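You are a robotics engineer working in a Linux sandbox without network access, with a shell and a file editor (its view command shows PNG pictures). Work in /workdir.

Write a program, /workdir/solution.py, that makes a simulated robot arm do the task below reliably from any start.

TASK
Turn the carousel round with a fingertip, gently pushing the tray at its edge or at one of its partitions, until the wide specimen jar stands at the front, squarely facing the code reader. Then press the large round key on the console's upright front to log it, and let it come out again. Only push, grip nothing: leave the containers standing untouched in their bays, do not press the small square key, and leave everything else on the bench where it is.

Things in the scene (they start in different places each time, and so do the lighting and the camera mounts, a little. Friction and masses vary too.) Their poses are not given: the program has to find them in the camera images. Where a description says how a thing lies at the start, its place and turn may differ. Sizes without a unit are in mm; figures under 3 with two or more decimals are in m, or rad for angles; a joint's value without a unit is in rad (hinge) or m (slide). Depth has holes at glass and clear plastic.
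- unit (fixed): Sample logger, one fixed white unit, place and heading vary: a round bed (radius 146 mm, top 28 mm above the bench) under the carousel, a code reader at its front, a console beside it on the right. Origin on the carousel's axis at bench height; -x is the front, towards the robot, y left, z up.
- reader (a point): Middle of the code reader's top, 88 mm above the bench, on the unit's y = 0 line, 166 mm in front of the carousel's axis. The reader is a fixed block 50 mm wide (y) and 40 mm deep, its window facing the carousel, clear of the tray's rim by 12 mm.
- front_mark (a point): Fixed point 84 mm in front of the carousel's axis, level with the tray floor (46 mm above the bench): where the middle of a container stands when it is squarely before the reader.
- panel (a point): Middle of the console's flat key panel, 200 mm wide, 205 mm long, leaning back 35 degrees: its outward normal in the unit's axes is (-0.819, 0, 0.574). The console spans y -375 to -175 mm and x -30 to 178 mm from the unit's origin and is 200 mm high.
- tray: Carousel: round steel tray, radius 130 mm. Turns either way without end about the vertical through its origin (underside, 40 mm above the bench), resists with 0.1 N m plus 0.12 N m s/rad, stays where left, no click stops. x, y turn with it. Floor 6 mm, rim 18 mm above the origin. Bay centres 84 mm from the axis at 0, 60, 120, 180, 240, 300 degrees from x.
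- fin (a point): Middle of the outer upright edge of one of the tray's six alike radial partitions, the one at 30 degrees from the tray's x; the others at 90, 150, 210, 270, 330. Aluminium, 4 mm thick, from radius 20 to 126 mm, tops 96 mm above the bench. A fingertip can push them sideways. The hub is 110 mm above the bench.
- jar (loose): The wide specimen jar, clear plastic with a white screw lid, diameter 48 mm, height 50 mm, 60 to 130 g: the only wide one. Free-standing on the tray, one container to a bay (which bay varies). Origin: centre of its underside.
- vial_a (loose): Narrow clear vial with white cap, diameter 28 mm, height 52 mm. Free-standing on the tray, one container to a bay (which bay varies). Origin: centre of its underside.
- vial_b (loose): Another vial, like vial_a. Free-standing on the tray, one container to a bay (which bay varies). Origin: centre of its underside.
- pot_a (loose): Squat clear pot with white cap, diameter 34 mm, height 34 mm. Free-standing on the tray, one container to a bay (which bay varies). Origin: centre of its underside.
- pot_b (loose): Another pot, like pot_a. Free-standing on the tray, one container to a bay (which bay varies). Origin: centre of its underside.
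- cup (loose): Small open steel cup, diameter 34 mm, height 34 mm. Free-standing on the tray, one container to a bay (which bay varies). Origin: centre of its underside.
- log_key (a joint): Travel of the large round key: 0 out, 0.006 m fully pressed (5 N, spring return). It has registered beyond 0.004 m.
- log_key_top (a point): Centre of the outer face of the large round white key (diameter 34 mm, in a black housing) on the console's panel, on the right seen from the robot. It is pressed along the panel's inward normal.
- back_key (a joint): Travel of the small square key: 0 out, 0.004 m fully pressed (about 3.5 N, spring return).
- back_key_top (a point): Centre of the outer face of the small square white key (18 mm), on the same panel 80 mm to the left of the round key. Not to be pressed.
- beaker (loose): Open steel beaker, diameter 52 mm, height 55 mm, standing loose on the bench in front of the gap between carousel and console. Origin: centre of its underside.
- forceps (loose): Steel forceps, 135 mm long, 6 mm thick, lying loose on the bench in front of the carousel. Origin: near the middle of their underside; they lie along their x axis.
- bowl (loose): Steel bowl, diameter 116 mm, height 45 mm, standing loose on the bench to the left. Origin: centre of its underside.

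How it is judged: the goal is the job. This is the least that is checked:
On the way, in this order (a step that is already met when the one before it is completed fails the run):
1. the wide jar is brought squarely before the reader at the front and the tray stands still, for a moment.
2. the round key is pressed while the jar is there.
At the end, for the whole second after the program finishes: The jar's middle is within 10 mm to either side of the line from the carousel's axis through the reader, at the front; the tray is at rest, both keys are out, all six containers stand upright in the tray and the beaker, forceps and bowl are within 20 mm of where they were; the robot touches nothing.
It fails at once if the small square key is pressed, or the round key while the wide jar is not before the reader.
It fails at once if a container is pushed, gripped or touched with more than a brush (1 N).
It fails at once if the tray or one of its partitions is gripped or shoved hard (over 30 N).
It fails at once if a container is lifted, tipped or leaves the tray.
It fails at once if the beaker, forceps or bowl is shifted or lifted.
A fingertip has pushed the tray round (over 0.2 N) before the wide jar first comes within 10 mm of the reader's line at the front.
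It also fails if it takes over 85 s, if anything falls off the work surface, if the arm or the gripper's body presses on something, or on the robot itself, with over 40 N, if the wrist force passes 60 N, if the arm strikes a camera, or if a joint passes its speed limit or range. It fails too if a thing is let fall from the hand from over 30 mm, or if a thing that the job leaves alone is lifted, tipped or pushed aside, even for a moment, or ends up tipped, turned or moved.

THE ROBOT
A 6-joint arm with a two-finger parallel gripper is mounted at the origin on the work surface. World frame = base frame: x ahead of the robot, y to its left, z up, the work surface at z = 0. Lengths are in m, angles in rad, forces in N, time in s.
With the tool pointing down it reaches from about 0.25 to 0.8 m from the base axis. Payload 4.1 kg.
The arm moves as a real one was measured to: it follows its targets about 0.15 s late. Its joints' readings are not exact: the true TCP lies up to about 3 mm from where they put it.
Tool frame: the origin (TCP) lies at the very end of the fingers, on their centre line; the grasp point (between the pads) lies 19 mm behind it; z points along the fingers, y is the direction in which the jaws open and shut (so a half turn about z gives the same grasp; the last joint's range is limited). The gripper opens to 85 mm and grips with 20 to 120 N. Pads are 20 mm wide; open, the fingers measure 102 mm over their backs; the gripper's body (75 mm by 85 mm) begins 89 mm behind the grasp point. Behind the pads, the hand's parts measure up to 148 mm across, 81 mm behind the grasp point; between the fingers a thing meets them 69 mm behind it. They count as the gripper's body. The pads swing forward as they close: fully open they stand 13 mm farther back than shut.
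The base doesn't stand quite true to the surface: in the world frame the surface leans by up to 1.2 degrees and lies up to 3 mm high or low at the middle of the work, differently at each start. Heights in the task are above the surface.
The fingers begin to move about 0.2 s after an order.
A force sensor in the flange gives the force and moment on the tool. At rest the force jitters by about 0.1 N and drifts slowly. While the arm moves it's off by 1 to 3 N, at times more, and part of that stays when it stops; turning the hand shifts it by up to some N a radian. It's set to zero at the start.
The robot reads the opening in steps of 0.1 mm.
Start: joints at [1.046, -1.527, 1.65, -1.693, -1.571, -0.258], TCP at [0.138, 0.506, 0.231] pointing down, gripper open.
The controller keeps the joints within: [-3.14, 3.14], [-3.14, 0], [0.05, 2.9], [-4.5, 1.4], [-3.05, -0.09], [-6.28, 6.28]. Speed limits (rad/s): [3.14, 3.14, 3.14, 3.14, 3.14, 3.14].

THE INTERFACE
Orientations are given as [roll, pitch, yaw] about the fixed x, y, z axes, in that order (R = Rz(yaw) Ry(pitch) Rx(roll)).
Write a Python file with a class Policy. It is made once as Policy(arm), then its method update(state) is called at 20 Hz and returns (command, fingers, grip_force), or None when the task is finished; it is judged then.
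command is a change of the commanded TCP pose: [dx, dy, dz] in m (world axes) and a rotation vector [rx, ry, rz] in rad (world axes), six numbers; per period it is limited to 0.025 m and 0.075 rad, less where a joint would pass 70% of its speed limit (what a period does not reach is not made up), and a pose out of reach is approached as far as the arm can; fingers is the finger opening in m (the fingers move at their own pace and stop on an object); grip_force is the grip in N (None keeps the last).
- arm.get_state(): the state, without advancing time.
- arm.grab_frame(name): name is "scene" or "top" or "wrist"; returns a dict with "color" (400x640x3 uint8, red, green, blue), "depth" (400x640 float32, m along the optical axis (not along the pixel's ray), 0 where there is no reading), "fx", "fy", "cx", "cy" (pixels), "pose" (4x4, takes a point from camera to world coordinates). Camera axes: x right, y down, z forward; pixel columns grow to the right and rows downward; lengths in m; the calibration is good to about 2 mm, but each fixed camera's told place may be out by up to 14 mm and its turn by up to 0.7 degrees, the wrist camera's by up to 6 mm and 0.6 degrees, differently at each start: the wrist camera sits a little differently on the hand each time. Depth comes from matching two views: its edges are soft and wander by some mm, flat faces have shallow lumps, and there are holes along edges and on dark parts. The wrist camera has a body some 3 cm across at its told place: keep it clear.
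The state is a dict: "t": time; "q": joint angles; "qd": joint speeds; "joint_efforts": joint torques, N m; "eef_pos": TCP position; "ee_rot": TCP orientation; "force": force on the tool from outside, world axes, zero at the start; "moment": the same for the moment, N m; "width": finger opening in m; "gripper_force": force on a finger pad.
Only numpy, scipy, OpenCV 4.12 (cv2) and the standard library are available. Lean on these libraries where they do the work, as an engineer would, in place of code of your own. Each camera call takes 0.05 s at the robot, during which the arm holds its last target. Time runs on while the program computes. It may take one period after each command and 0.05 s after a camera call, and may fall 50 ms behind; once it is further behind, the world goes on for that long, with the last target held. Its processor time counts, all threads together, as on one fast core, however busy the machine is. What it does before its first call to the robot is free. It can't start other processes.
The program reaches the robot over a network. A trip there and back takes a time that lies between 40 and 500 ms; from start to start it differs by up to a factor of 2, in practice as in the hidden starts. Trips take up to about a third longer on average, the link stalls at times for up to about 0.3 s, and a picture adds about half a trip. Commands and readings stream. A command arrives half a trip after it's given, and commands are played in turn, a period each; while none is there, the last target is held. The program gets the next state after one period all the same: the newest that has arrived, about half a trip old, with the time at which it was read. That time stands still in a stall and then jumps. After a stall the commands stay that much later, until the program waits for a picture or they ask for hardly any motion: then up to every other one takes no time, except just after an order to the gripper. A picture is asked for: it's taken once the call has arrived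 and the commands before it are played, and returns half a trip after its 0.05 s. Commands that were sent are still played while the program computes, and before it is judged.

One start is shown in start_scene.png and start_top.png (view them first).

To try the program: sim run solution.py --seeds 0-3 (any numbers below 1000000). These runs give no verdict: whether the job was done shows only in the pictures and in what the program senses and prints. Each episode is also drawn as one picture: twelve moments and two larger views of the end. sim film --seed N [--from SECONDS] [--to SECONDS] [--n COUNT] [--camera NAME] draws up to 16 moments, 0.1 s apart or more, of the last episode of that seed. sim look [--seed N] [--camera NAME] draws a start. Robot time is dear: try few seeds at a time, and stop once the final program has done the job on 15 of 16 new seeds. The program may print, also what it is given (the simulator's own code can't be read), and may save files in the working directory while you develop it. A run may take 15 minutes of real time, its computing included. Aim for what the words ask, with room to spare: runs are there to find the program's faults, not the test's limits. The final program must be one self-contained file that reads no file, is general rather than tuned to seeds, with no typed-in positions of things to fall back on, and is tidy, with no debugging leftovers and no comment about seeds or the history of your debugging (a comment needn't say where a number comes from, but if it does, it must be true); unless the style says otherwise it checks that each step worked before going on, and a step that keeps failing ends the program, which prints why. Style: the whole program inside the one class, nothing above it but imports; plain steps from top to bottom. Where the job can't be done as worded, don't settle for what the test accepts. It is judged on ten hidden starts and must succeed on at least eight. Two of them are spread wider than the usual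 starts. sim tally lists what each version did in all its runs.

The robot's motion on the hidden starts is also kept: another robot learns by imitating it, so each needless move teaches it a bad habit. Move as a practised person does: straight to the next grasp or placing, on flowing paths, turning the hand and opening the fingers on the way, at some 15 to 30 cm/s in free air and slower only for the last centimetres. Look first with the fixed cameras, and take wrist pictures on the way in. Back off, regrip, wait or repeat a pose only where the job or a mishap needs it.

View /workdir/start_scene.png

View /workdir/start_top.png

```bash
cd /workdir; ls -la; sim --help; sim run --help; sim look --help; sim film --help; python3 -V; nproc; python3 -c "import matplotlib; print(matplotlib.__version__)"
```

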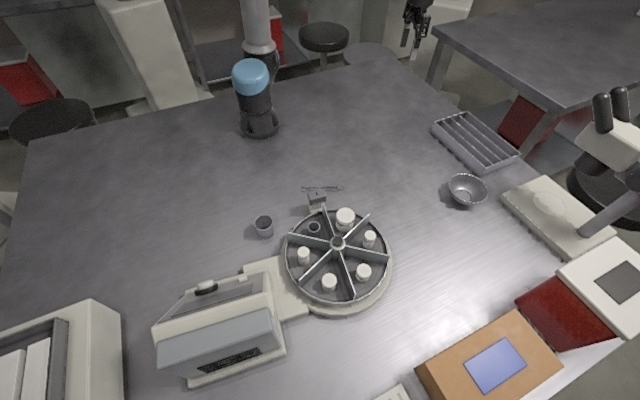

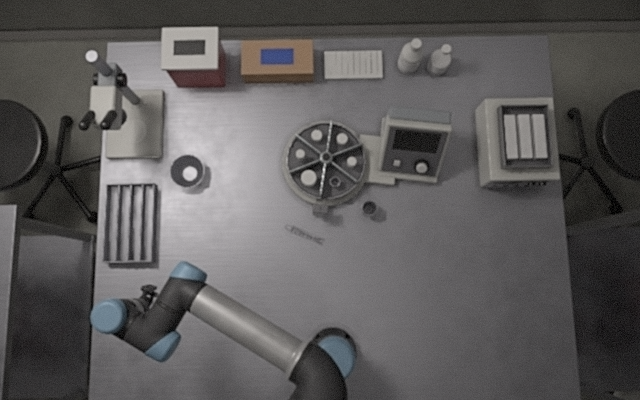

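```text
total 712
drwxr-xr-x  3 agent agent   4096 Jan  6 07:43 .
drwxr-xr-x 23 root  root    4096 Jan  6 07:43 ..
drwxr-xr-x  2 agent agent   4096 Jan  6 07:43 pics
-rw-r--r--  1 agent agent 341049 Jan  1  1970 start_scene.png
-rw-r--r--  1 agent agent 370719 Jan  1  1970 start_top.png
usage: sim [-h] {run,look,film,tally} ...

positional arguments:
  {run,look,film,tally}

options:
  -h, --help            show this help message and exit
usage: sim run [-h] [--seeds SEEDS] [--film] program

positional arguments:
  program

options:
  -h, --help     show this help message and exit
  --seeds SEEDS
  --film
usage: sim look [-h] [--seed SEED] [--camera CAMERA]

options:
  -h, --help       show this help message and exit
  --seed SEED
  --camera CAMERA
usage: sim film [-h] [--seed SEED] [--from START] [--to STOP] [--n N]
                [--camera CAMERA]

options:
  -h, --help       show this help message and exit
  --seed SEED
  --from START
  --to STOP
  --n N
  --camera CAMERA
Python 3.13.15
4
Traceback (most recent call last):
  File "<string>", line 1, in <module>
    import matplotlib; print(matplotlib.__version__)
    ^^^^^^^^^^^^^^^^^
ModuleNotFoundError: No module named 'matplotlib'
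```

```bash
cd /workdir; mkdir -p data; cat > grab.py <<'E'
import numpy as np, pickle, os, time
class Policy:
    def __init__(s, arm):
        s.arm=arm
    def update(s, st):
        d={n:s.arm.grab_frame(n) for n in ('top','scene','wrist')}
        d['state']=st
        k=len(os.listdir('/workdir/data'))
        pickle.dump(d,open('/workdir/data/g%d_%d.pkl'%(k,os.getpid()),'wb'))
        print(k,os.getpid(),st)
        np.set_printoptions(precision=4,suppress=True)
        for n in ('top','scene','wrist'):
            print(n,d[n]['pose'],[d[n][k] for k in ('fx','fy','cx','cy')])
        return None
E
sim run grab.py --seeds 0-3; ls data pics
```

```text
seed 0: ran (1.92 s)
  peaks (forces smoothed over 0.04 s; joint_speed as a share of its limit): {'wrist_N': 0.03, 'joint_speed': 0.0}
  printed:
    2 865 {'t': 0.0, 'q': array([ 1.045896, -1.527108,  1.649616, -1.6932  , -1.5708  , -0.25812 ]), 'qd': array([ 0.00042329, -0.00025501, -0.0006571 , -0.00066888, -0.00078761,
           -0.00033593]), 'joint_efforts': array([ 2.86239312e-02, -2.52336487e+01, -2.29054376e+01, -2.54319242e+00,
           -1.26350077e-02,  1.70847991e-02]), 'eef_pos': array([0.13840857, 0.50640686, 0.23115494]), 'ee_rot': array([-3.14156957e+00,  1.01808248e-04,  1.30401600e+00]), 'force': array([0., 0., 0.]), 'moment': array([-4.26964389e-05, -6.00752536e-04,  3.63401457e-04]), 'gripper_force': 0.0, 'width': 0.085412}
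    top [[-0.013  -0.9859  0.1666  0.218 ]
     [-0.9999  0.0147  0.0088  0.024 ]
     [-0.0112 -0.1664 -0.986   1.7569]
     [ 0.      0.      0.      1.    ]] [538.1385828801127, 538.1385828801127, 310.9606494744267, 196.95991947103974]
    scene [[ 0.4784  0.7191 -0.5039  0.885 ]
     [ 0.878  -0.3819  0.2886 -0.1787]
     [ 0.0151 -0.5805 -0.8141  0.7489]
     [ 0.      0.      0.      1.    ]] [287.91027753579186, 287.91027753579186, 321.75745736890985, 195.97589983753383]
    wrist [[ 0.9646 -0.2563 -0.0622  0.1663]
     [-0.2638 -0.9375 -0.2268  0.5715]
     [-0.0002  0.2352 -0.9719  0.4197]
     [ 0.      0.      0.      1.    ]] [430.3433599915006, 430.3433599915006, 321.36701954286497, 198.1491899299822]
seed 1: ran (2.05 s)
  peaks (forces smoothed over 0.04 s; joint_speed as a share of its limit): {'wrist_N': 0.02, 'joint_speed': 0.0}
  printed:
    3 868 {'t': 0.0, 'q': array([ 1.045908, -1.527096,  1.649604, -1.693212, -1.5708  , -0.258096]), 'qd': array([-1.13714958e-05,  2.08142589e-04, -1.36859398e-03,  6.35616702e-04,
            5.95159513e-04,  1.04002599e-03]), 'joint_efforts': array([-4.63225680e-01, -2.45232961e+01, -2.29624187e+01, -2.56819365e+00,
            2.16049431e-02,  3.98535446e-02]), 'eef_pos': array([0.1384069 , 0.50641614, 0.23115592]), 'ee_rot': array([-3.14157264e+00,  9.02062690e-05,  1.30400400e+00]), 'force': array([0., 0., 0.]), 'moment': array([0.00696306, 0.00464177, 0.00262376]), 'gripper_force': 0.0, 'width': 0.085412}
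    top [[-0.0198 -0.9874  0.1567  0.2193]
     [-0.9998  0.021   0.0062  0.0591]
     [-0.0095 -0.1566 -0.9876  1.7736]
     [ 0.      0.      0.      1.    ]] [538.1385828801127, 538.1385828801127, 310.9606494744267, 196.95991947103974]
    scene [[ 0.5191  0.6725 -0.5276  0.9025]
     [ 0.8547 -0.408   0.3209 -0.1887]
     [ 0.0006 -0.6175 -0.7866  0.6963]
     [ 0.      0.      0.      1.    ]] [287.91027753579186, 287.91027753579186, 321.75745736890985, 195.97589983753383]
    wrist [[ 0.9646 -0.2563 -0.0622  0.1663]
     [-0.2638 -0.9375 -0.2268  0.5715]
     [-0.0002  0.2352 -0.9719  0.4197]
     [ 0.      0.      0.      1.    ]] [430.3433599915006, 430.3433599915006, 321.36701954286497, 198.1491899299822]
seed 2: ran (2.11 s)
  peaks (forces smoothed over 0.04 s; joint_speed as a share of its limit): {'wrist_N': 0.02, 'joint_speed': 0.0}
  printed:
    1 870 {'t': 0.0, 'q': array([ 1.04592 , -1.527096,  1.649604, -1.6932  , -1.570812, -0.258084]), 'qd': array([-8.79264974e-05, -3.99346859e-04,  5.60157948e-04, -4.09202333e-05,
            7.66695496e-04, -6.68603338e-04]), 'joint_efforts': array([ 1.48011912e-01, -2.55033437e+01, -2.28879427e+01, -2.53669934e+00,
           -5.41754381e-03, -3.08437980e-02]), 'eef_pos': array([0.13840217, 0.50641274, 0.23115472]), 'ee_rot': array([-3.14158118e+00,  1.04871820e-04,  1.30400400e+00]), 'force': array([0., 0., 0.]), 'moment': array([-0.00010689,  0.00101158,  0.00076283]), 'gripper_force': 0.0, 'width': 0.085412}
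    top [[ 0.0131 -0.9839  0.1781  0.2021]
     [-0.9999 -0.0135 -0.0012  0.0455]
     [ 0.0036 -0.1781 -0.984   1.7818]
     [ 0.      0.      0.      1.    ]] [538.1385828801127, 538.1385828801127, 310.9606494744267, 196.95991947103974]
    scene [[ 0.4566  0.7277 -0.5118  0.8989]
     [ 0.8897 -0.3689  0.2692 -0.1678]
     [ 0.0071 -0.5782 -0.8158  0.7246]
     [ 0.      0.      0.      1.    ]] [287.91027753579186, 287.91027753579186, 321.75745736890985, 195.97589983753383]
    wrist [[ 0.9646 -0.2563 -0.0622  0.1663]
     [-0.2638 -0.9375 -0.2268  0.5715]
     [-0.0002  0.2352 -0.9719  0.4197]
     [ 0.      0.      0.      1.    ]] [430.3433599915006, 430.3433599915006, 321.36701954286497, 198.1491899299822]
seed 3: ran (1.97 s)
  peaks (forces smoothed over 0.04 s; joint_speed as a share of its limit): {'wrist_N': 0.02, 'joint_speed': 0.0}
  printed:
    0 867 {'t': 0.0, 'q': array([ 1.045908, -1.527096,  1.649592, -1.6932  , -1.570776, -0.258096]), 'qd': array([-8.78571904e-05,  6.62813810e-04,  9.07916578e-04, -3.46677081e-04,
            9.09908236e-04, -9.49022081e-04]), 'joint_efforts': array([ 5.87010290e-01, -2.56146509e+01, -2.28900160e+01, -2.48621156e+00,
            4.56309733e-02, -6.14244526e-03]), 'eef_pos': array([0.13840078, 0.50642034, 0.23116058]), 'ee_rot': array([-3.14154943e+00,  8.40805070e-05,  1.30400400e+00]), 'force': array([0., 0., 0.]), 'moment': array([-0.00548163,  0.00085857,  0.00417879]), 'gripper_force': 0.0, 'width': 0.085412}
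    top [[ 0.0235 -0.9853  0.1692  0.1852]
     [-0.9997 -0.0226  0.0071  0.0437]
     [-0.0032 -0.1694 -0.9856  1.7745]
     [ 0.      0.      0.      1.    ]] [538.1385828801127, 538.1385828801127, 310.9606494744267, 196.95991947103974]
    scene [[ 0.4726  0.7301 -0.4937  0.8888]
     [ 0.8812 -0.3859  0.273  -0.1756]
     [ 0.0088 -0.564  -0.8257  0.733 ]
     [ 0.      0.      0.      1.    ]] [287.91027753579186, 287.91027753579186, 321.75745736890985, 195.97589983753383]
    wrist [[ 0.9646 -0.2563 -0.0622  0.1663]
     [-0.2638 -0.9375 -0.2268  0.5715]
     [-0.0002  0.2352 -0.9719  0.4197]
     [ 0.      0.      0.      1.    ]] [430.3433599915006, 430.3433599915006, 321.36701954286497, 198.1491899299822]
4 run
data:
g0_867.pkl
g1_870.pkl
g2_865.pkl
g3_868.pkl

pics:
```

```bash
cd /workdir; cat > viz.py <<'E'
import numpy as np, pickle, glob, cv2
def cloud(f):
    v,u=np.mgrid[:400,:640]; z=f['depth']
    P=np.dstack([(u-f['cx'])/f['fx']*z,(v-f['cy'])/f['fy']*z,z])
    return P@f['pose'][:3,:3].T+f['pose'][:3,3]
def hm(f,lo=-.02,hi=.2):
    h=cloud(f)[...,2]; im=cv2.applyColorMap(np.uint8(np.clip((h-lo)/(hi-lo),0,1)*255),cv2.COLORMAP_TURBO); im[f['depth']==0]=0; return im
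if __name__=='__main__':
  rows=[]
  for p in sorted(glob.glob('data/g*.pkl')):
    d=pickle.load(open(p,'rb')); r=[]
    for n,box in (('top',(220,70,480,250)),('scene',(130,150,450,400))):
        f=d[n]
        for im in (f['color'][...,::-1],hm(f)):
            r.append(cv2.resize(im[box[1]:box[3],box[0]:box[2]],(500,360),interpolation=cv2.INTER_CUBIC))
    rows.append(np.hstack(r))
  cv2.imwrite('v.png',np.vstack(rows))
  cv2.imwrite('w.png',np.hstack([d['wrist']['color'][...,::-1],hm(d['wrist'])]))
E
python3 viz.py
```

View /workdir/v.png

View /workdir/w.png

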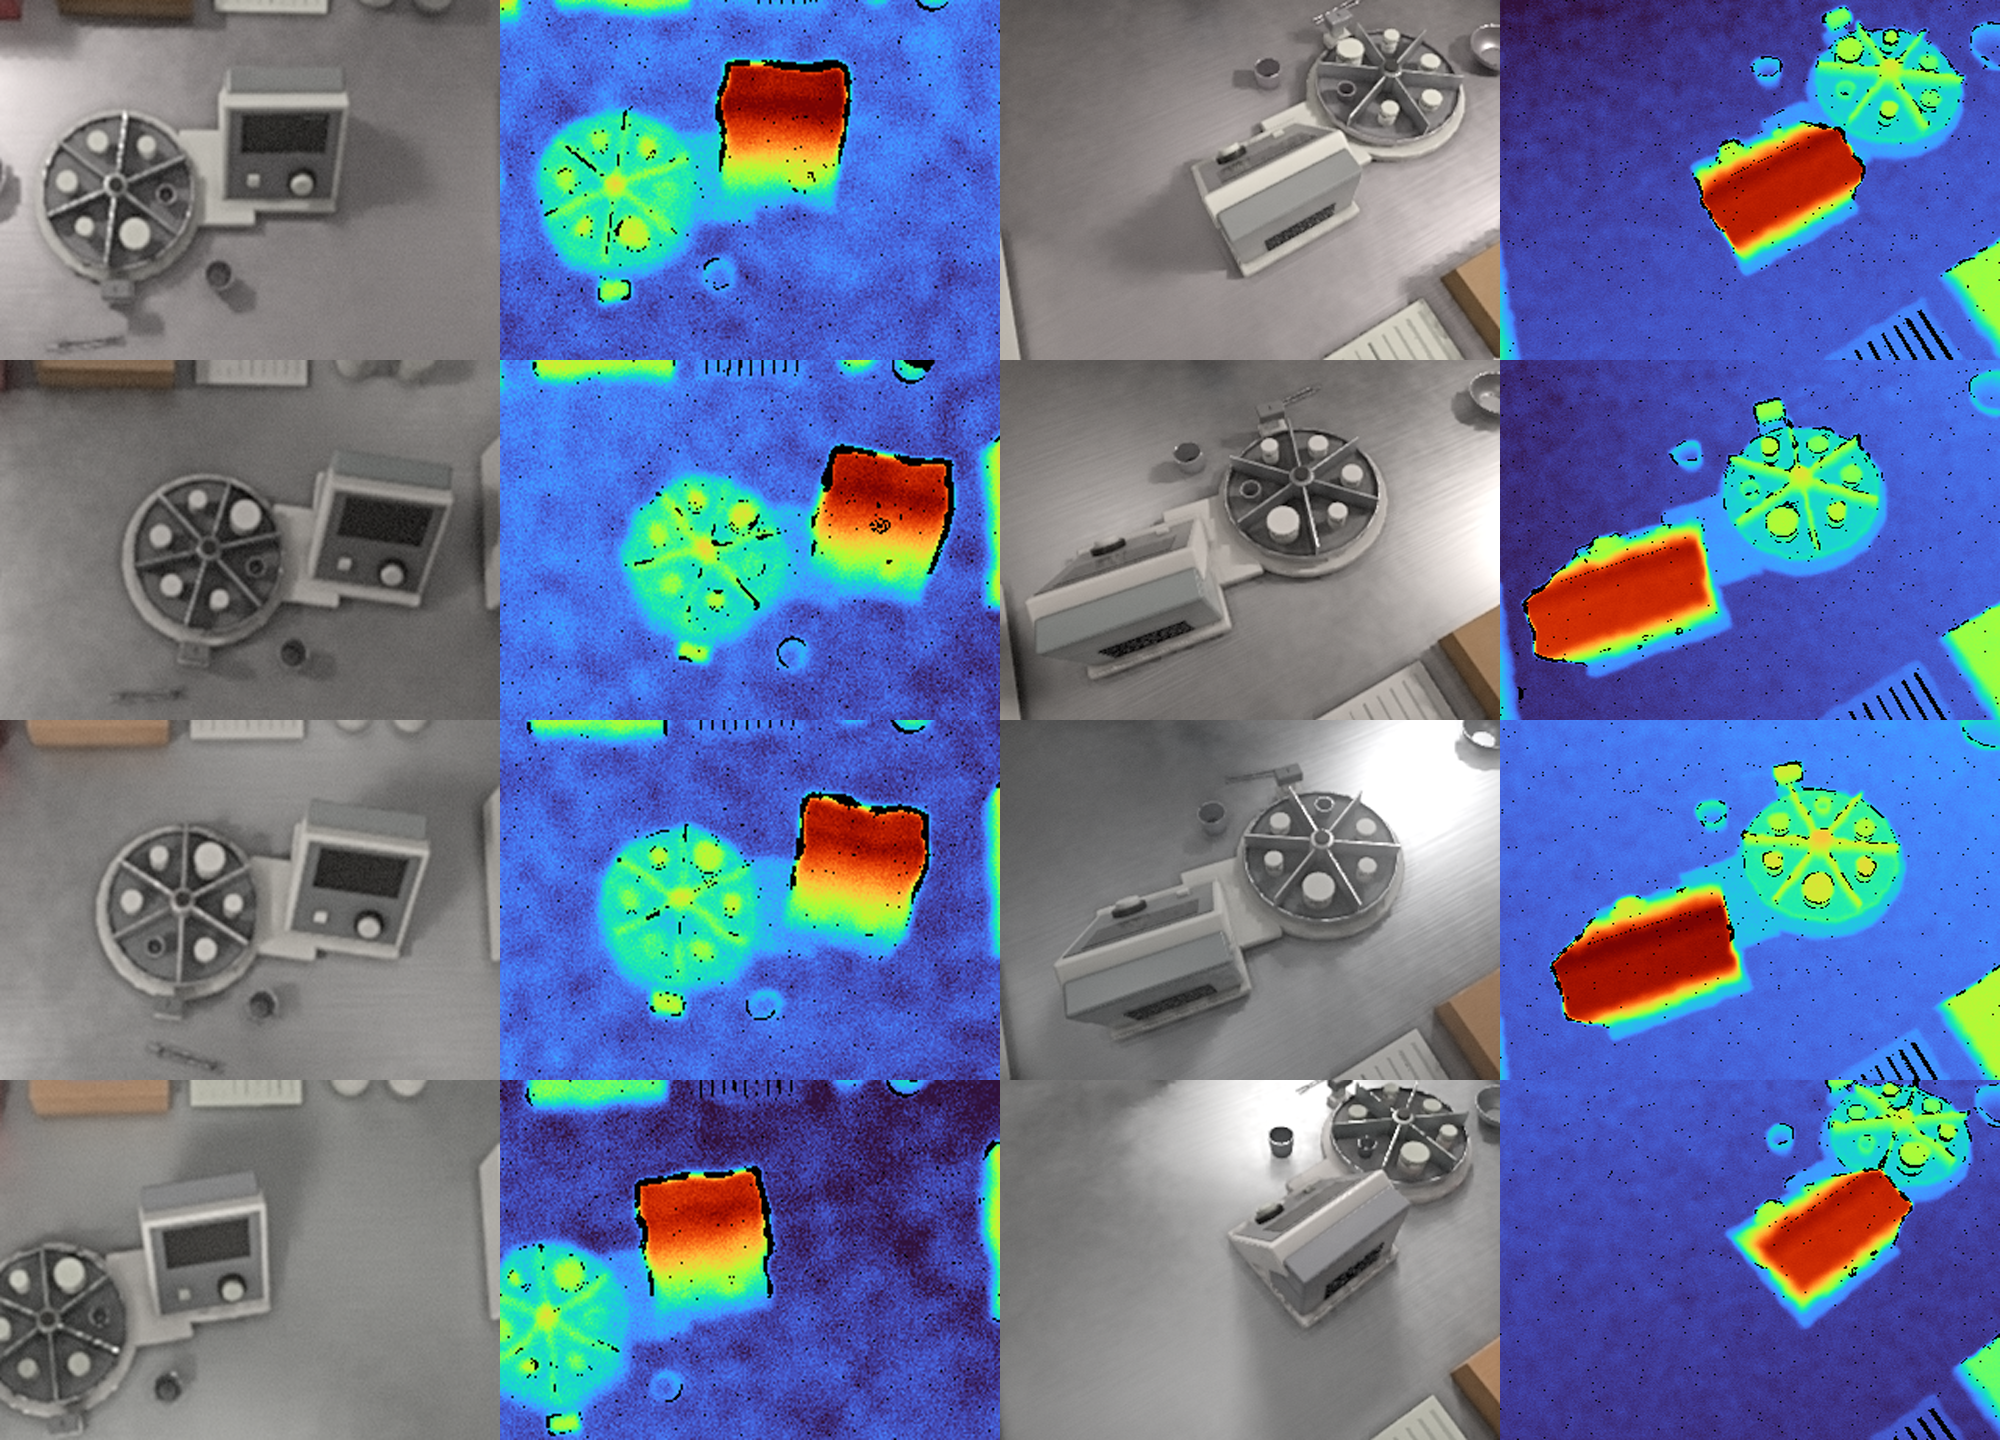

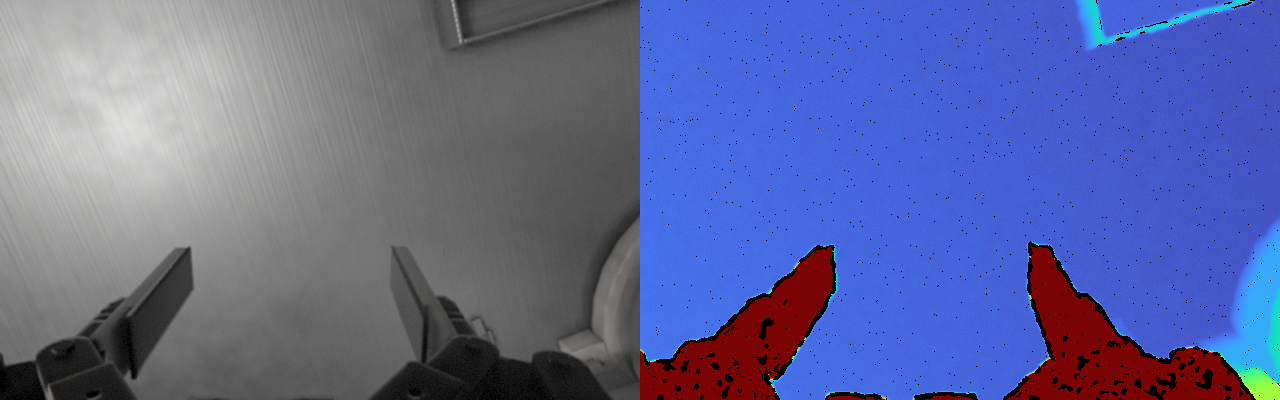

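```bash
cd /workdir; cat > o.py <<'E'
import numpy as np, pickle, glob, cv2, time
from viz import cloud
def plane(P):
    p=P[(np.abs(P[:,2])<.04)&(P[:,0]>.15)&(P[:,0]<.8)&(np.abs(P[:,1])<.5)][::7]
    A=np.c_[p[:,:2],np.ones(len(p))]; k=np.ones(len(p),bool)
    for tol in (.02,.012,.008,.006,.006):
        c=np.linalg.lstsq(A[k],p[k,2],rcond=None)[0]; k=np.abs(A@c-p[:,2])<tol
    return c
rows=[]
for p in sorted(glob.glob('data/g*.pkl')):
    d=pickle.load(open(p,'rb')); r=[]
    for n in ('top','scene'):
        f=d[n]; P=cloud(f)[f['depth']>0]; c=plane(P); print(n,c, c@[.55,0,1])
        h=P[:,2]-P[:,:2]@c[:2]-c[2]
        g=.004; i=np.int32((.85-P[:,0])/g); j=np.int32((.35-P[:,1])/g); k=(i>=0)&(i<140)&(j>=0)&(j<200)
        H=np.full((140,200),-1.); np.maximum.at(H,(i[k],j[k]),h[k])
        im=cv2.applyColorMap(np.uint8(np.clip((H+.02)/.22,0,1)*255),cv2.COLORMAP_TURBO); im[H<-.5]=0
        r.append(cv2.resize(im,(500,350),interpolation=cv2.INTER_NEAREST))
        X,Y=np.meshgrid(.85-np.arange(350)*.0016,.35-np.arange(500)*.0016,indexing='ij')
        W=np.dstack([X,Y,c[0]*X+c[1]*Y+c[2]+.096]); C=(W-f['pose'][:3,3])@f['pose'][:3,:3]
        r.append(cv2.remap(f['color'][...,::-1].copy(),np.float32(C[...,0]/C[...,2]*f['fx']+f['cx']),np.float32(C[...,1]/C[...,2]*f['fy']+f['cy']),cv2.INTER_CUBIC))
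    rows.append(np.hstack(r))
cv2.imwrite('v.png',np.vstack(rows))
E
python3 o.py
```

View /workdir/v.png

```text
top [ 0.01804247 -0.00245241 -0.00373142] 0.006191936524014192
scene [ 0.02216915  0.00240615 -0.01656089] -0.004367859858754691
top [0.0098124  0.01663896 0.00192397] 0.00732079253735381
scene [ 0.00322923  0.0254107  -0.00188815] -0.00011207532583683657
top [-0.00374215  0.01318644  0.00611523] 0.004057046107163483
scene [-0.00846488  0.01991632  0.01720981] 0.01255413095197407
top [-0.020538    0.00979626  0.00756318] -0.003732719479249377
scene [-0.01511481  0.00593516  0.00413877] -0.004174379619249058
```

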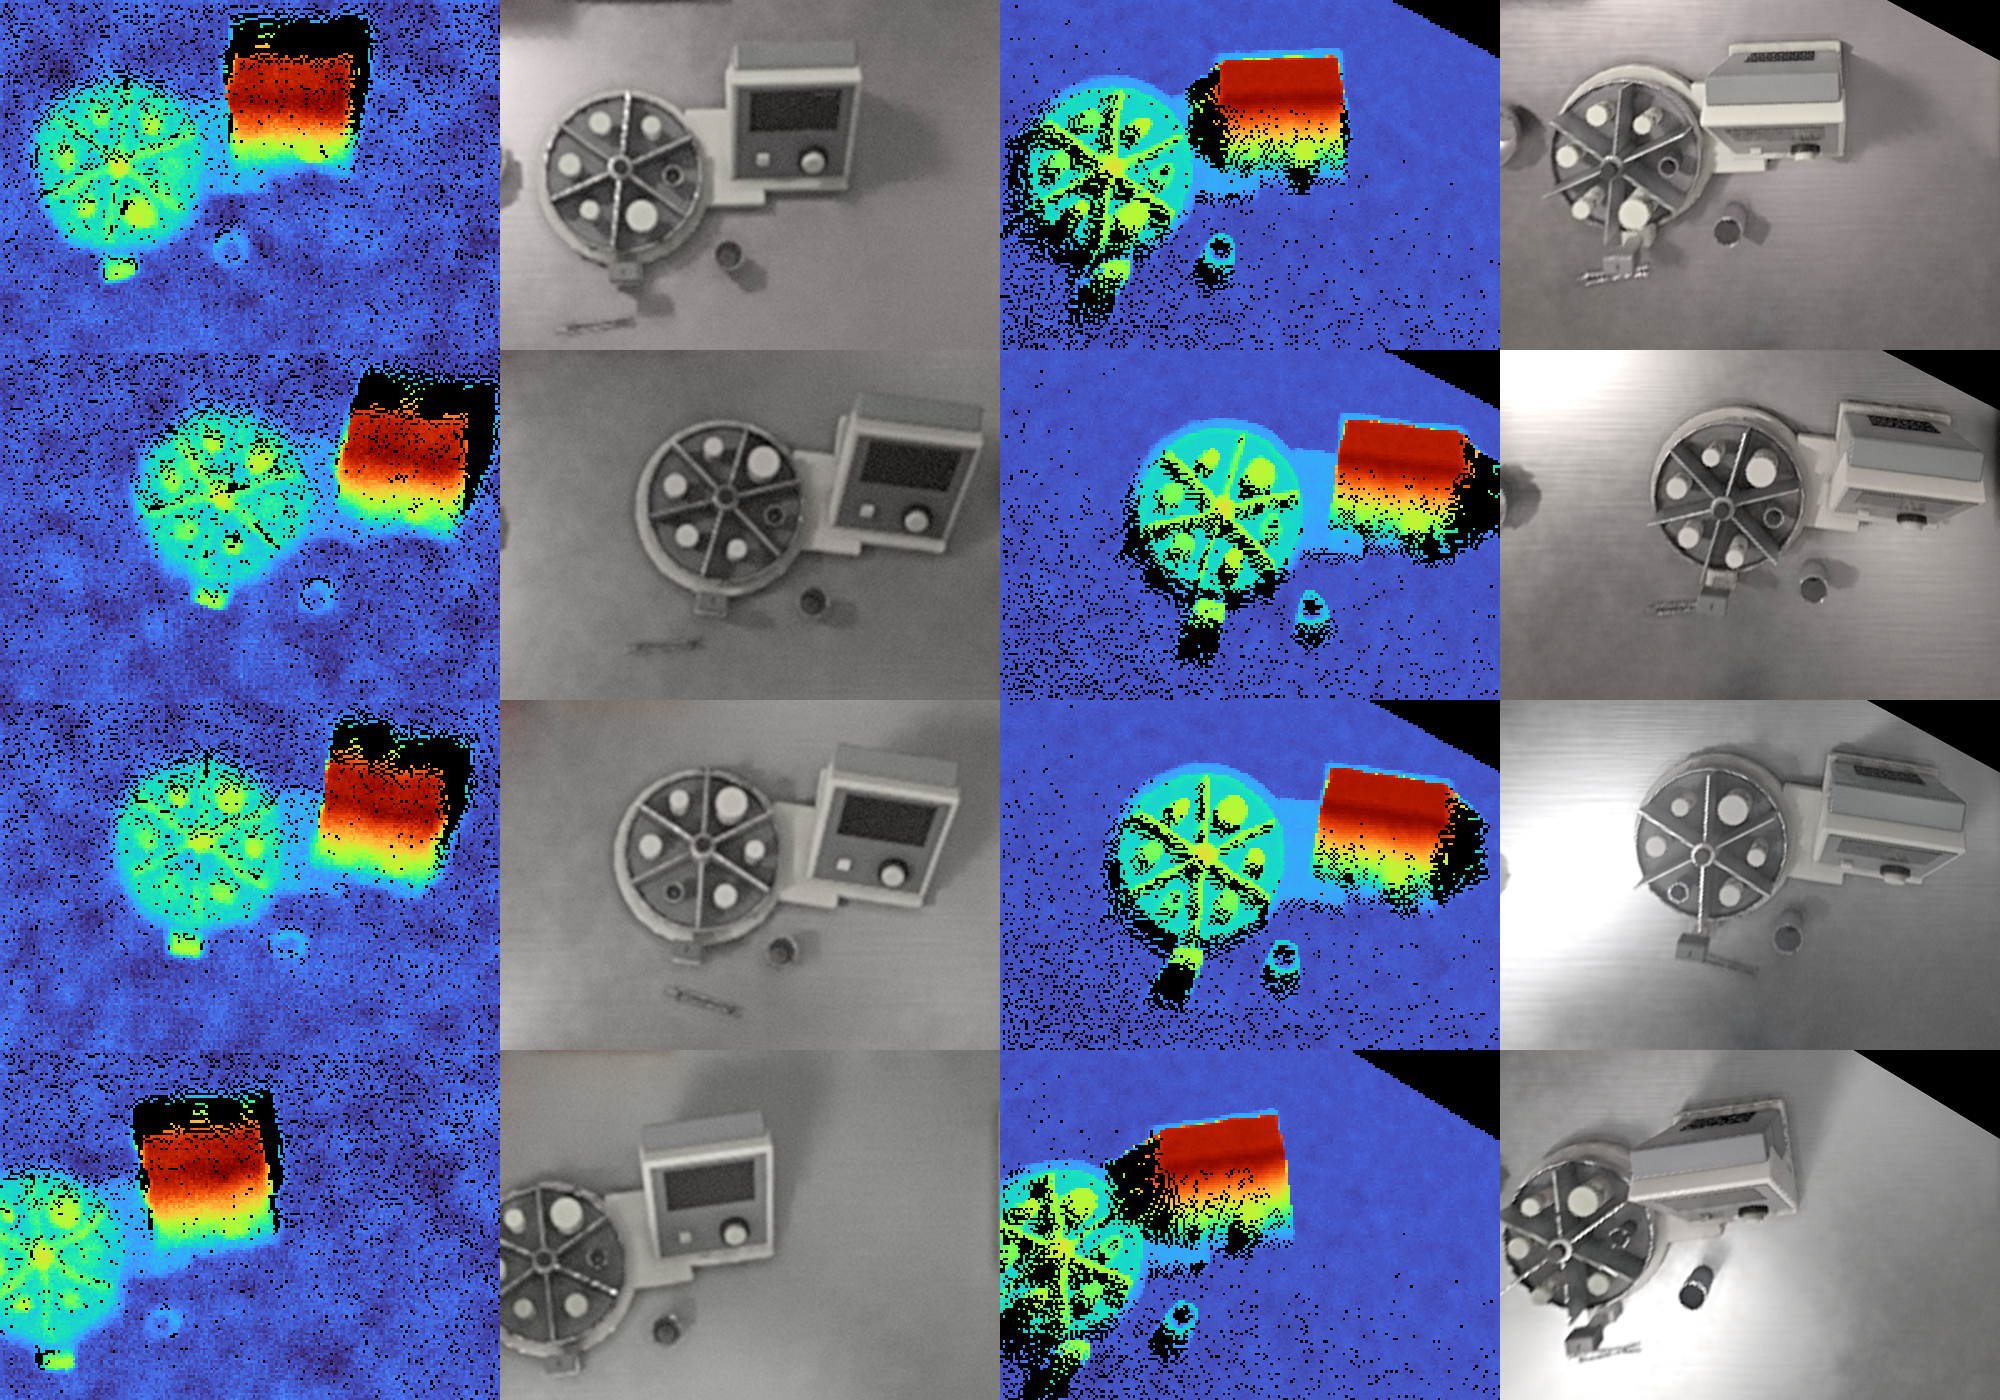

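```bash
cd /workdir; cat > solution.py <<'E'
import cv2
import numpy as np
from scipy import ndimage, optimize
from scipy.interpolate import CubicSpline
from scipy.spatial.transform import Rotation


class Policy:
    DT = 0.05
    FIN_TOP = 0.096
    BAY_RADIUS = 0.084
    JAR_RADIUS = 0.024
    KEY_RADIUS = 0.017
    LEAN = np.radians(35)
    SECTOR = np.pi / 3

    def __init__(self, arm):
        self.arm = arm
        cv2.setNumThreads(1)
        self.steps = self.job()

    def update(self, state):
        self.state = state
        return next(self.steps, None)

    @staticmethod
    def wrap(angle, period=2 * np.pi):
        return (angle + period / 2) % period - period / 2

    @staticmethod
    def ray(angle):
        return np.stack([np.cos(angle), np.sin(angle), np.zeros_like(angle)], axis=-1)

    @staticmethod
    def cloud(frame, step=1):
        v, u = np.mgrid[0:400:step, 0:640:step]
        z = frame["depth"][::step, ::step]
        seen = z > 0
        z, u, v = z[seen], u[seen], v[seen]
        local = np.c_[(u - frame["cx"]) / frame["fx"] * z, (v - frame["cy"]) / frame["fy"] * z, z]
        return local @ frame["pose"][:3, :3].T + frame["pose"][:3, 3]

    @staticmethod
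    def sample(frame, image, points):
        local = (points - frame["pose"][:3, 3]) @ frame["pose"][:3, :3]
        u = local[..., 0] / local[..., 2] * frame["fx"] + frame["cx"]
        v = local[..., 1] / local[..., 2] * frame["fy"] + frame["cy"]
        return ndimage.map_coordinates(image, [v, u], order=1, cval=np.nan)

    @staticmethod
    def fit_plane(points, tolerances):
        """Coefficients of z = a x + b y + c, dropping outliers in rounds."""
        rows = np.c_[points[:, :2], np.ones(len(points))]
        plane = np.array([0, 0, np.median(points[:, 2])])
        for tolerance in tolerances:
            near = np.abs(rows @ plane - points[:, 2]) < tolerance
            plane = np.linalg.lstsq(rows[near], points[near, 2], rcond=None)[0]
        return plane

    def find_unit(self, frame):
        cell, corner, shape = 0.008, np.array([0.1, -0.8]), (125, 200)
        points = self.cloud(frame, 2)
        index = np.floor((points[:, :2] - corner) / cell + 0.5).astype(int)
        inside = np.all((index >= 0) & (index < shape), axis=1) & (points[:, 2] > -0.05)
        points, index = points[inside], index[inside]
        bench = self.fit_plane(points[points[:, 2] < 0.04][::5], (0.03, 0.015, 0.008, 0.008))
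        heights = np.full(shape, -1.0, np.float32)
        np.maximum.at(heights, tuple(index.T), points[:, 2] - points[:, :2] @ bench[:2] - bench[2])
        nearest = ndimage.distance_transform_edt(heights == -1, return_distances=False, return_indices=True)
        heights = np.clip(heights[tuple(nearest)], 0, 0.22)

        gx, gy = np.mgrid[-32:33, -54:30] * cell
        best = (np.inf,)
        for heading in np.radians(np.arange(-48, 49, 4)):
            x = gx * np.cos(heading) + gy * np.sin(heading)
            y = gy * np.cos(heading) - gx * np.sin(heading)
            r = np.hypot(x, y)
            console = (np.abs(y + 0.275) < 0.1) & (x > -0.03) & (x < 0.12)
            model = np.select([r < 0.022, r < 0.13, (np.abs(x + 0.166) < 0.02) & (np.abs(y) < 0.025), r < 0.146, console],
                              [0.1, 0.065, 0.085, 0.03, np.minimum(0.2, 0.03 + (x + 0.03) / np.tan(self.LEAN))], 0)
            mask = (r < 0.2) | ((np.abs(y + 0.275) < 0.125) & (x > -0.07) & (x < 0.12))
            cost = cv2.matchTemplate(heights, np.float32(model), cv2.TM_SQDIFF, mask=np.float32(mask)) / mask.sum()
            low, _, (j, i), _ = cv2.minMaxLoc(cost)
            if low < best[0]:
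                best = (low, corner + cell * np.array([i + 32, j + 54]), heading)
        misfit, centre, heading = best
        print('misfit', np.sqrt(misfit))
        return np.r_[centre, centre @ bench[:2] + bench[2] + self.FIN_TOP], heading

    def hand(self, yaw, tilt=0.0):
        return Rotation.from_euler("xyz", [np.pi, -tilt, yaw])

    def command(self, pos, rot):
        step = np.r_[pos - self.pos, (rot * self.rot.inv()).as_rotvec()]
        self.pos, self.rot = pos, rot
        return step, 0.0, 20.0

    def goto(self, pos, rot, T):
        p0, r0 = self.pos, self.rot
        w = (rot * r0.inv()).as_rotvec()
        for s in np.linspace(0, 1, int(T / self.DT) + 1)[1:]:
            s = s * s * (3 - 2 * s)
            yield self.command(p0 + s * (pos - p0), Rotation.from_rotvec(w * s) * r0)

    def job(self):
        import pickle, os
        self.pos, self.rot = self.state["eef_pos"].copy(), Rotation.from_euler("xyz", self.state["ee_rot"])
        D = {}
        D['top'] = self.arm.grab_frame("top")
        hub, heading = self.find_unit(D['top'])
        print(hub, np.degrees(heading))
        def snap(n):
            D[n] = self.arm.grab_frame("wrist"); D[n]['cmd'] = (self.pos, self.rot.as_matrix())
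            yield self.command(self.pos, self.rot)
            D[n]['state'] = self.state
            print(n, self.state['t'], self.state['q'].round(2), self.state['force'].round(2), self.state['width'])
        a = heading + np.pi + 0.5
        yield from self.goto(hub + 0.05 * self.ray(a) + [0, 0, 0.13], self.hand(a + np.pi), 3)
        yield from snap('w1')
        yield from self.goto(hub + 0.116 * self.ray(a) + [0, 0, 0.035], self.hand(a + np.pi), 1.2)
        yield from snap('w2')
        R = Rotation.from_euler('z', heading)
        n = R.apply([-0.819, 0, 0.574])
        key = hub + R.apply([-0.005, -0.315, -0.02])
        yield from self.goto(key + 0.08 * n, self.hand(heading, np.radians(55)), 3)
        yield from snap('w3')
        pickle.dump(D, open('/workdir/data/e%d.pkl' % round(hub[1] * 1000 + 500), 'wb'))
E
cat > t.py <<'E'
import pickle,glob,time,numpy as np
from solution import Policy
for p in sorted(glob.glob('data/g*.pkl')):
    d=pickle.load(open(p,'rb')); P=Policy(None); t=time.time(); h,a=P.find_unit(d['top']); print(h,np.degrees(a),time.time()-t)
E
python3 t.py
```

```text
misfit 0.017735741915476496
[0.588      0.16       0.10321198] 0.0 0.07560992240905762
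misfit 0.01961341828098216
[ 0.62       -0.016       0.10374975] -8.0 0.06567549705505371
misfit 0.017962210548227386
[0.62       0.024      0.10021692] -8.0 0.06404638290405273
misfit 0.017341326974457782
[0.524      0.28       0.09650296] 8.0 0.06312108039855957
```

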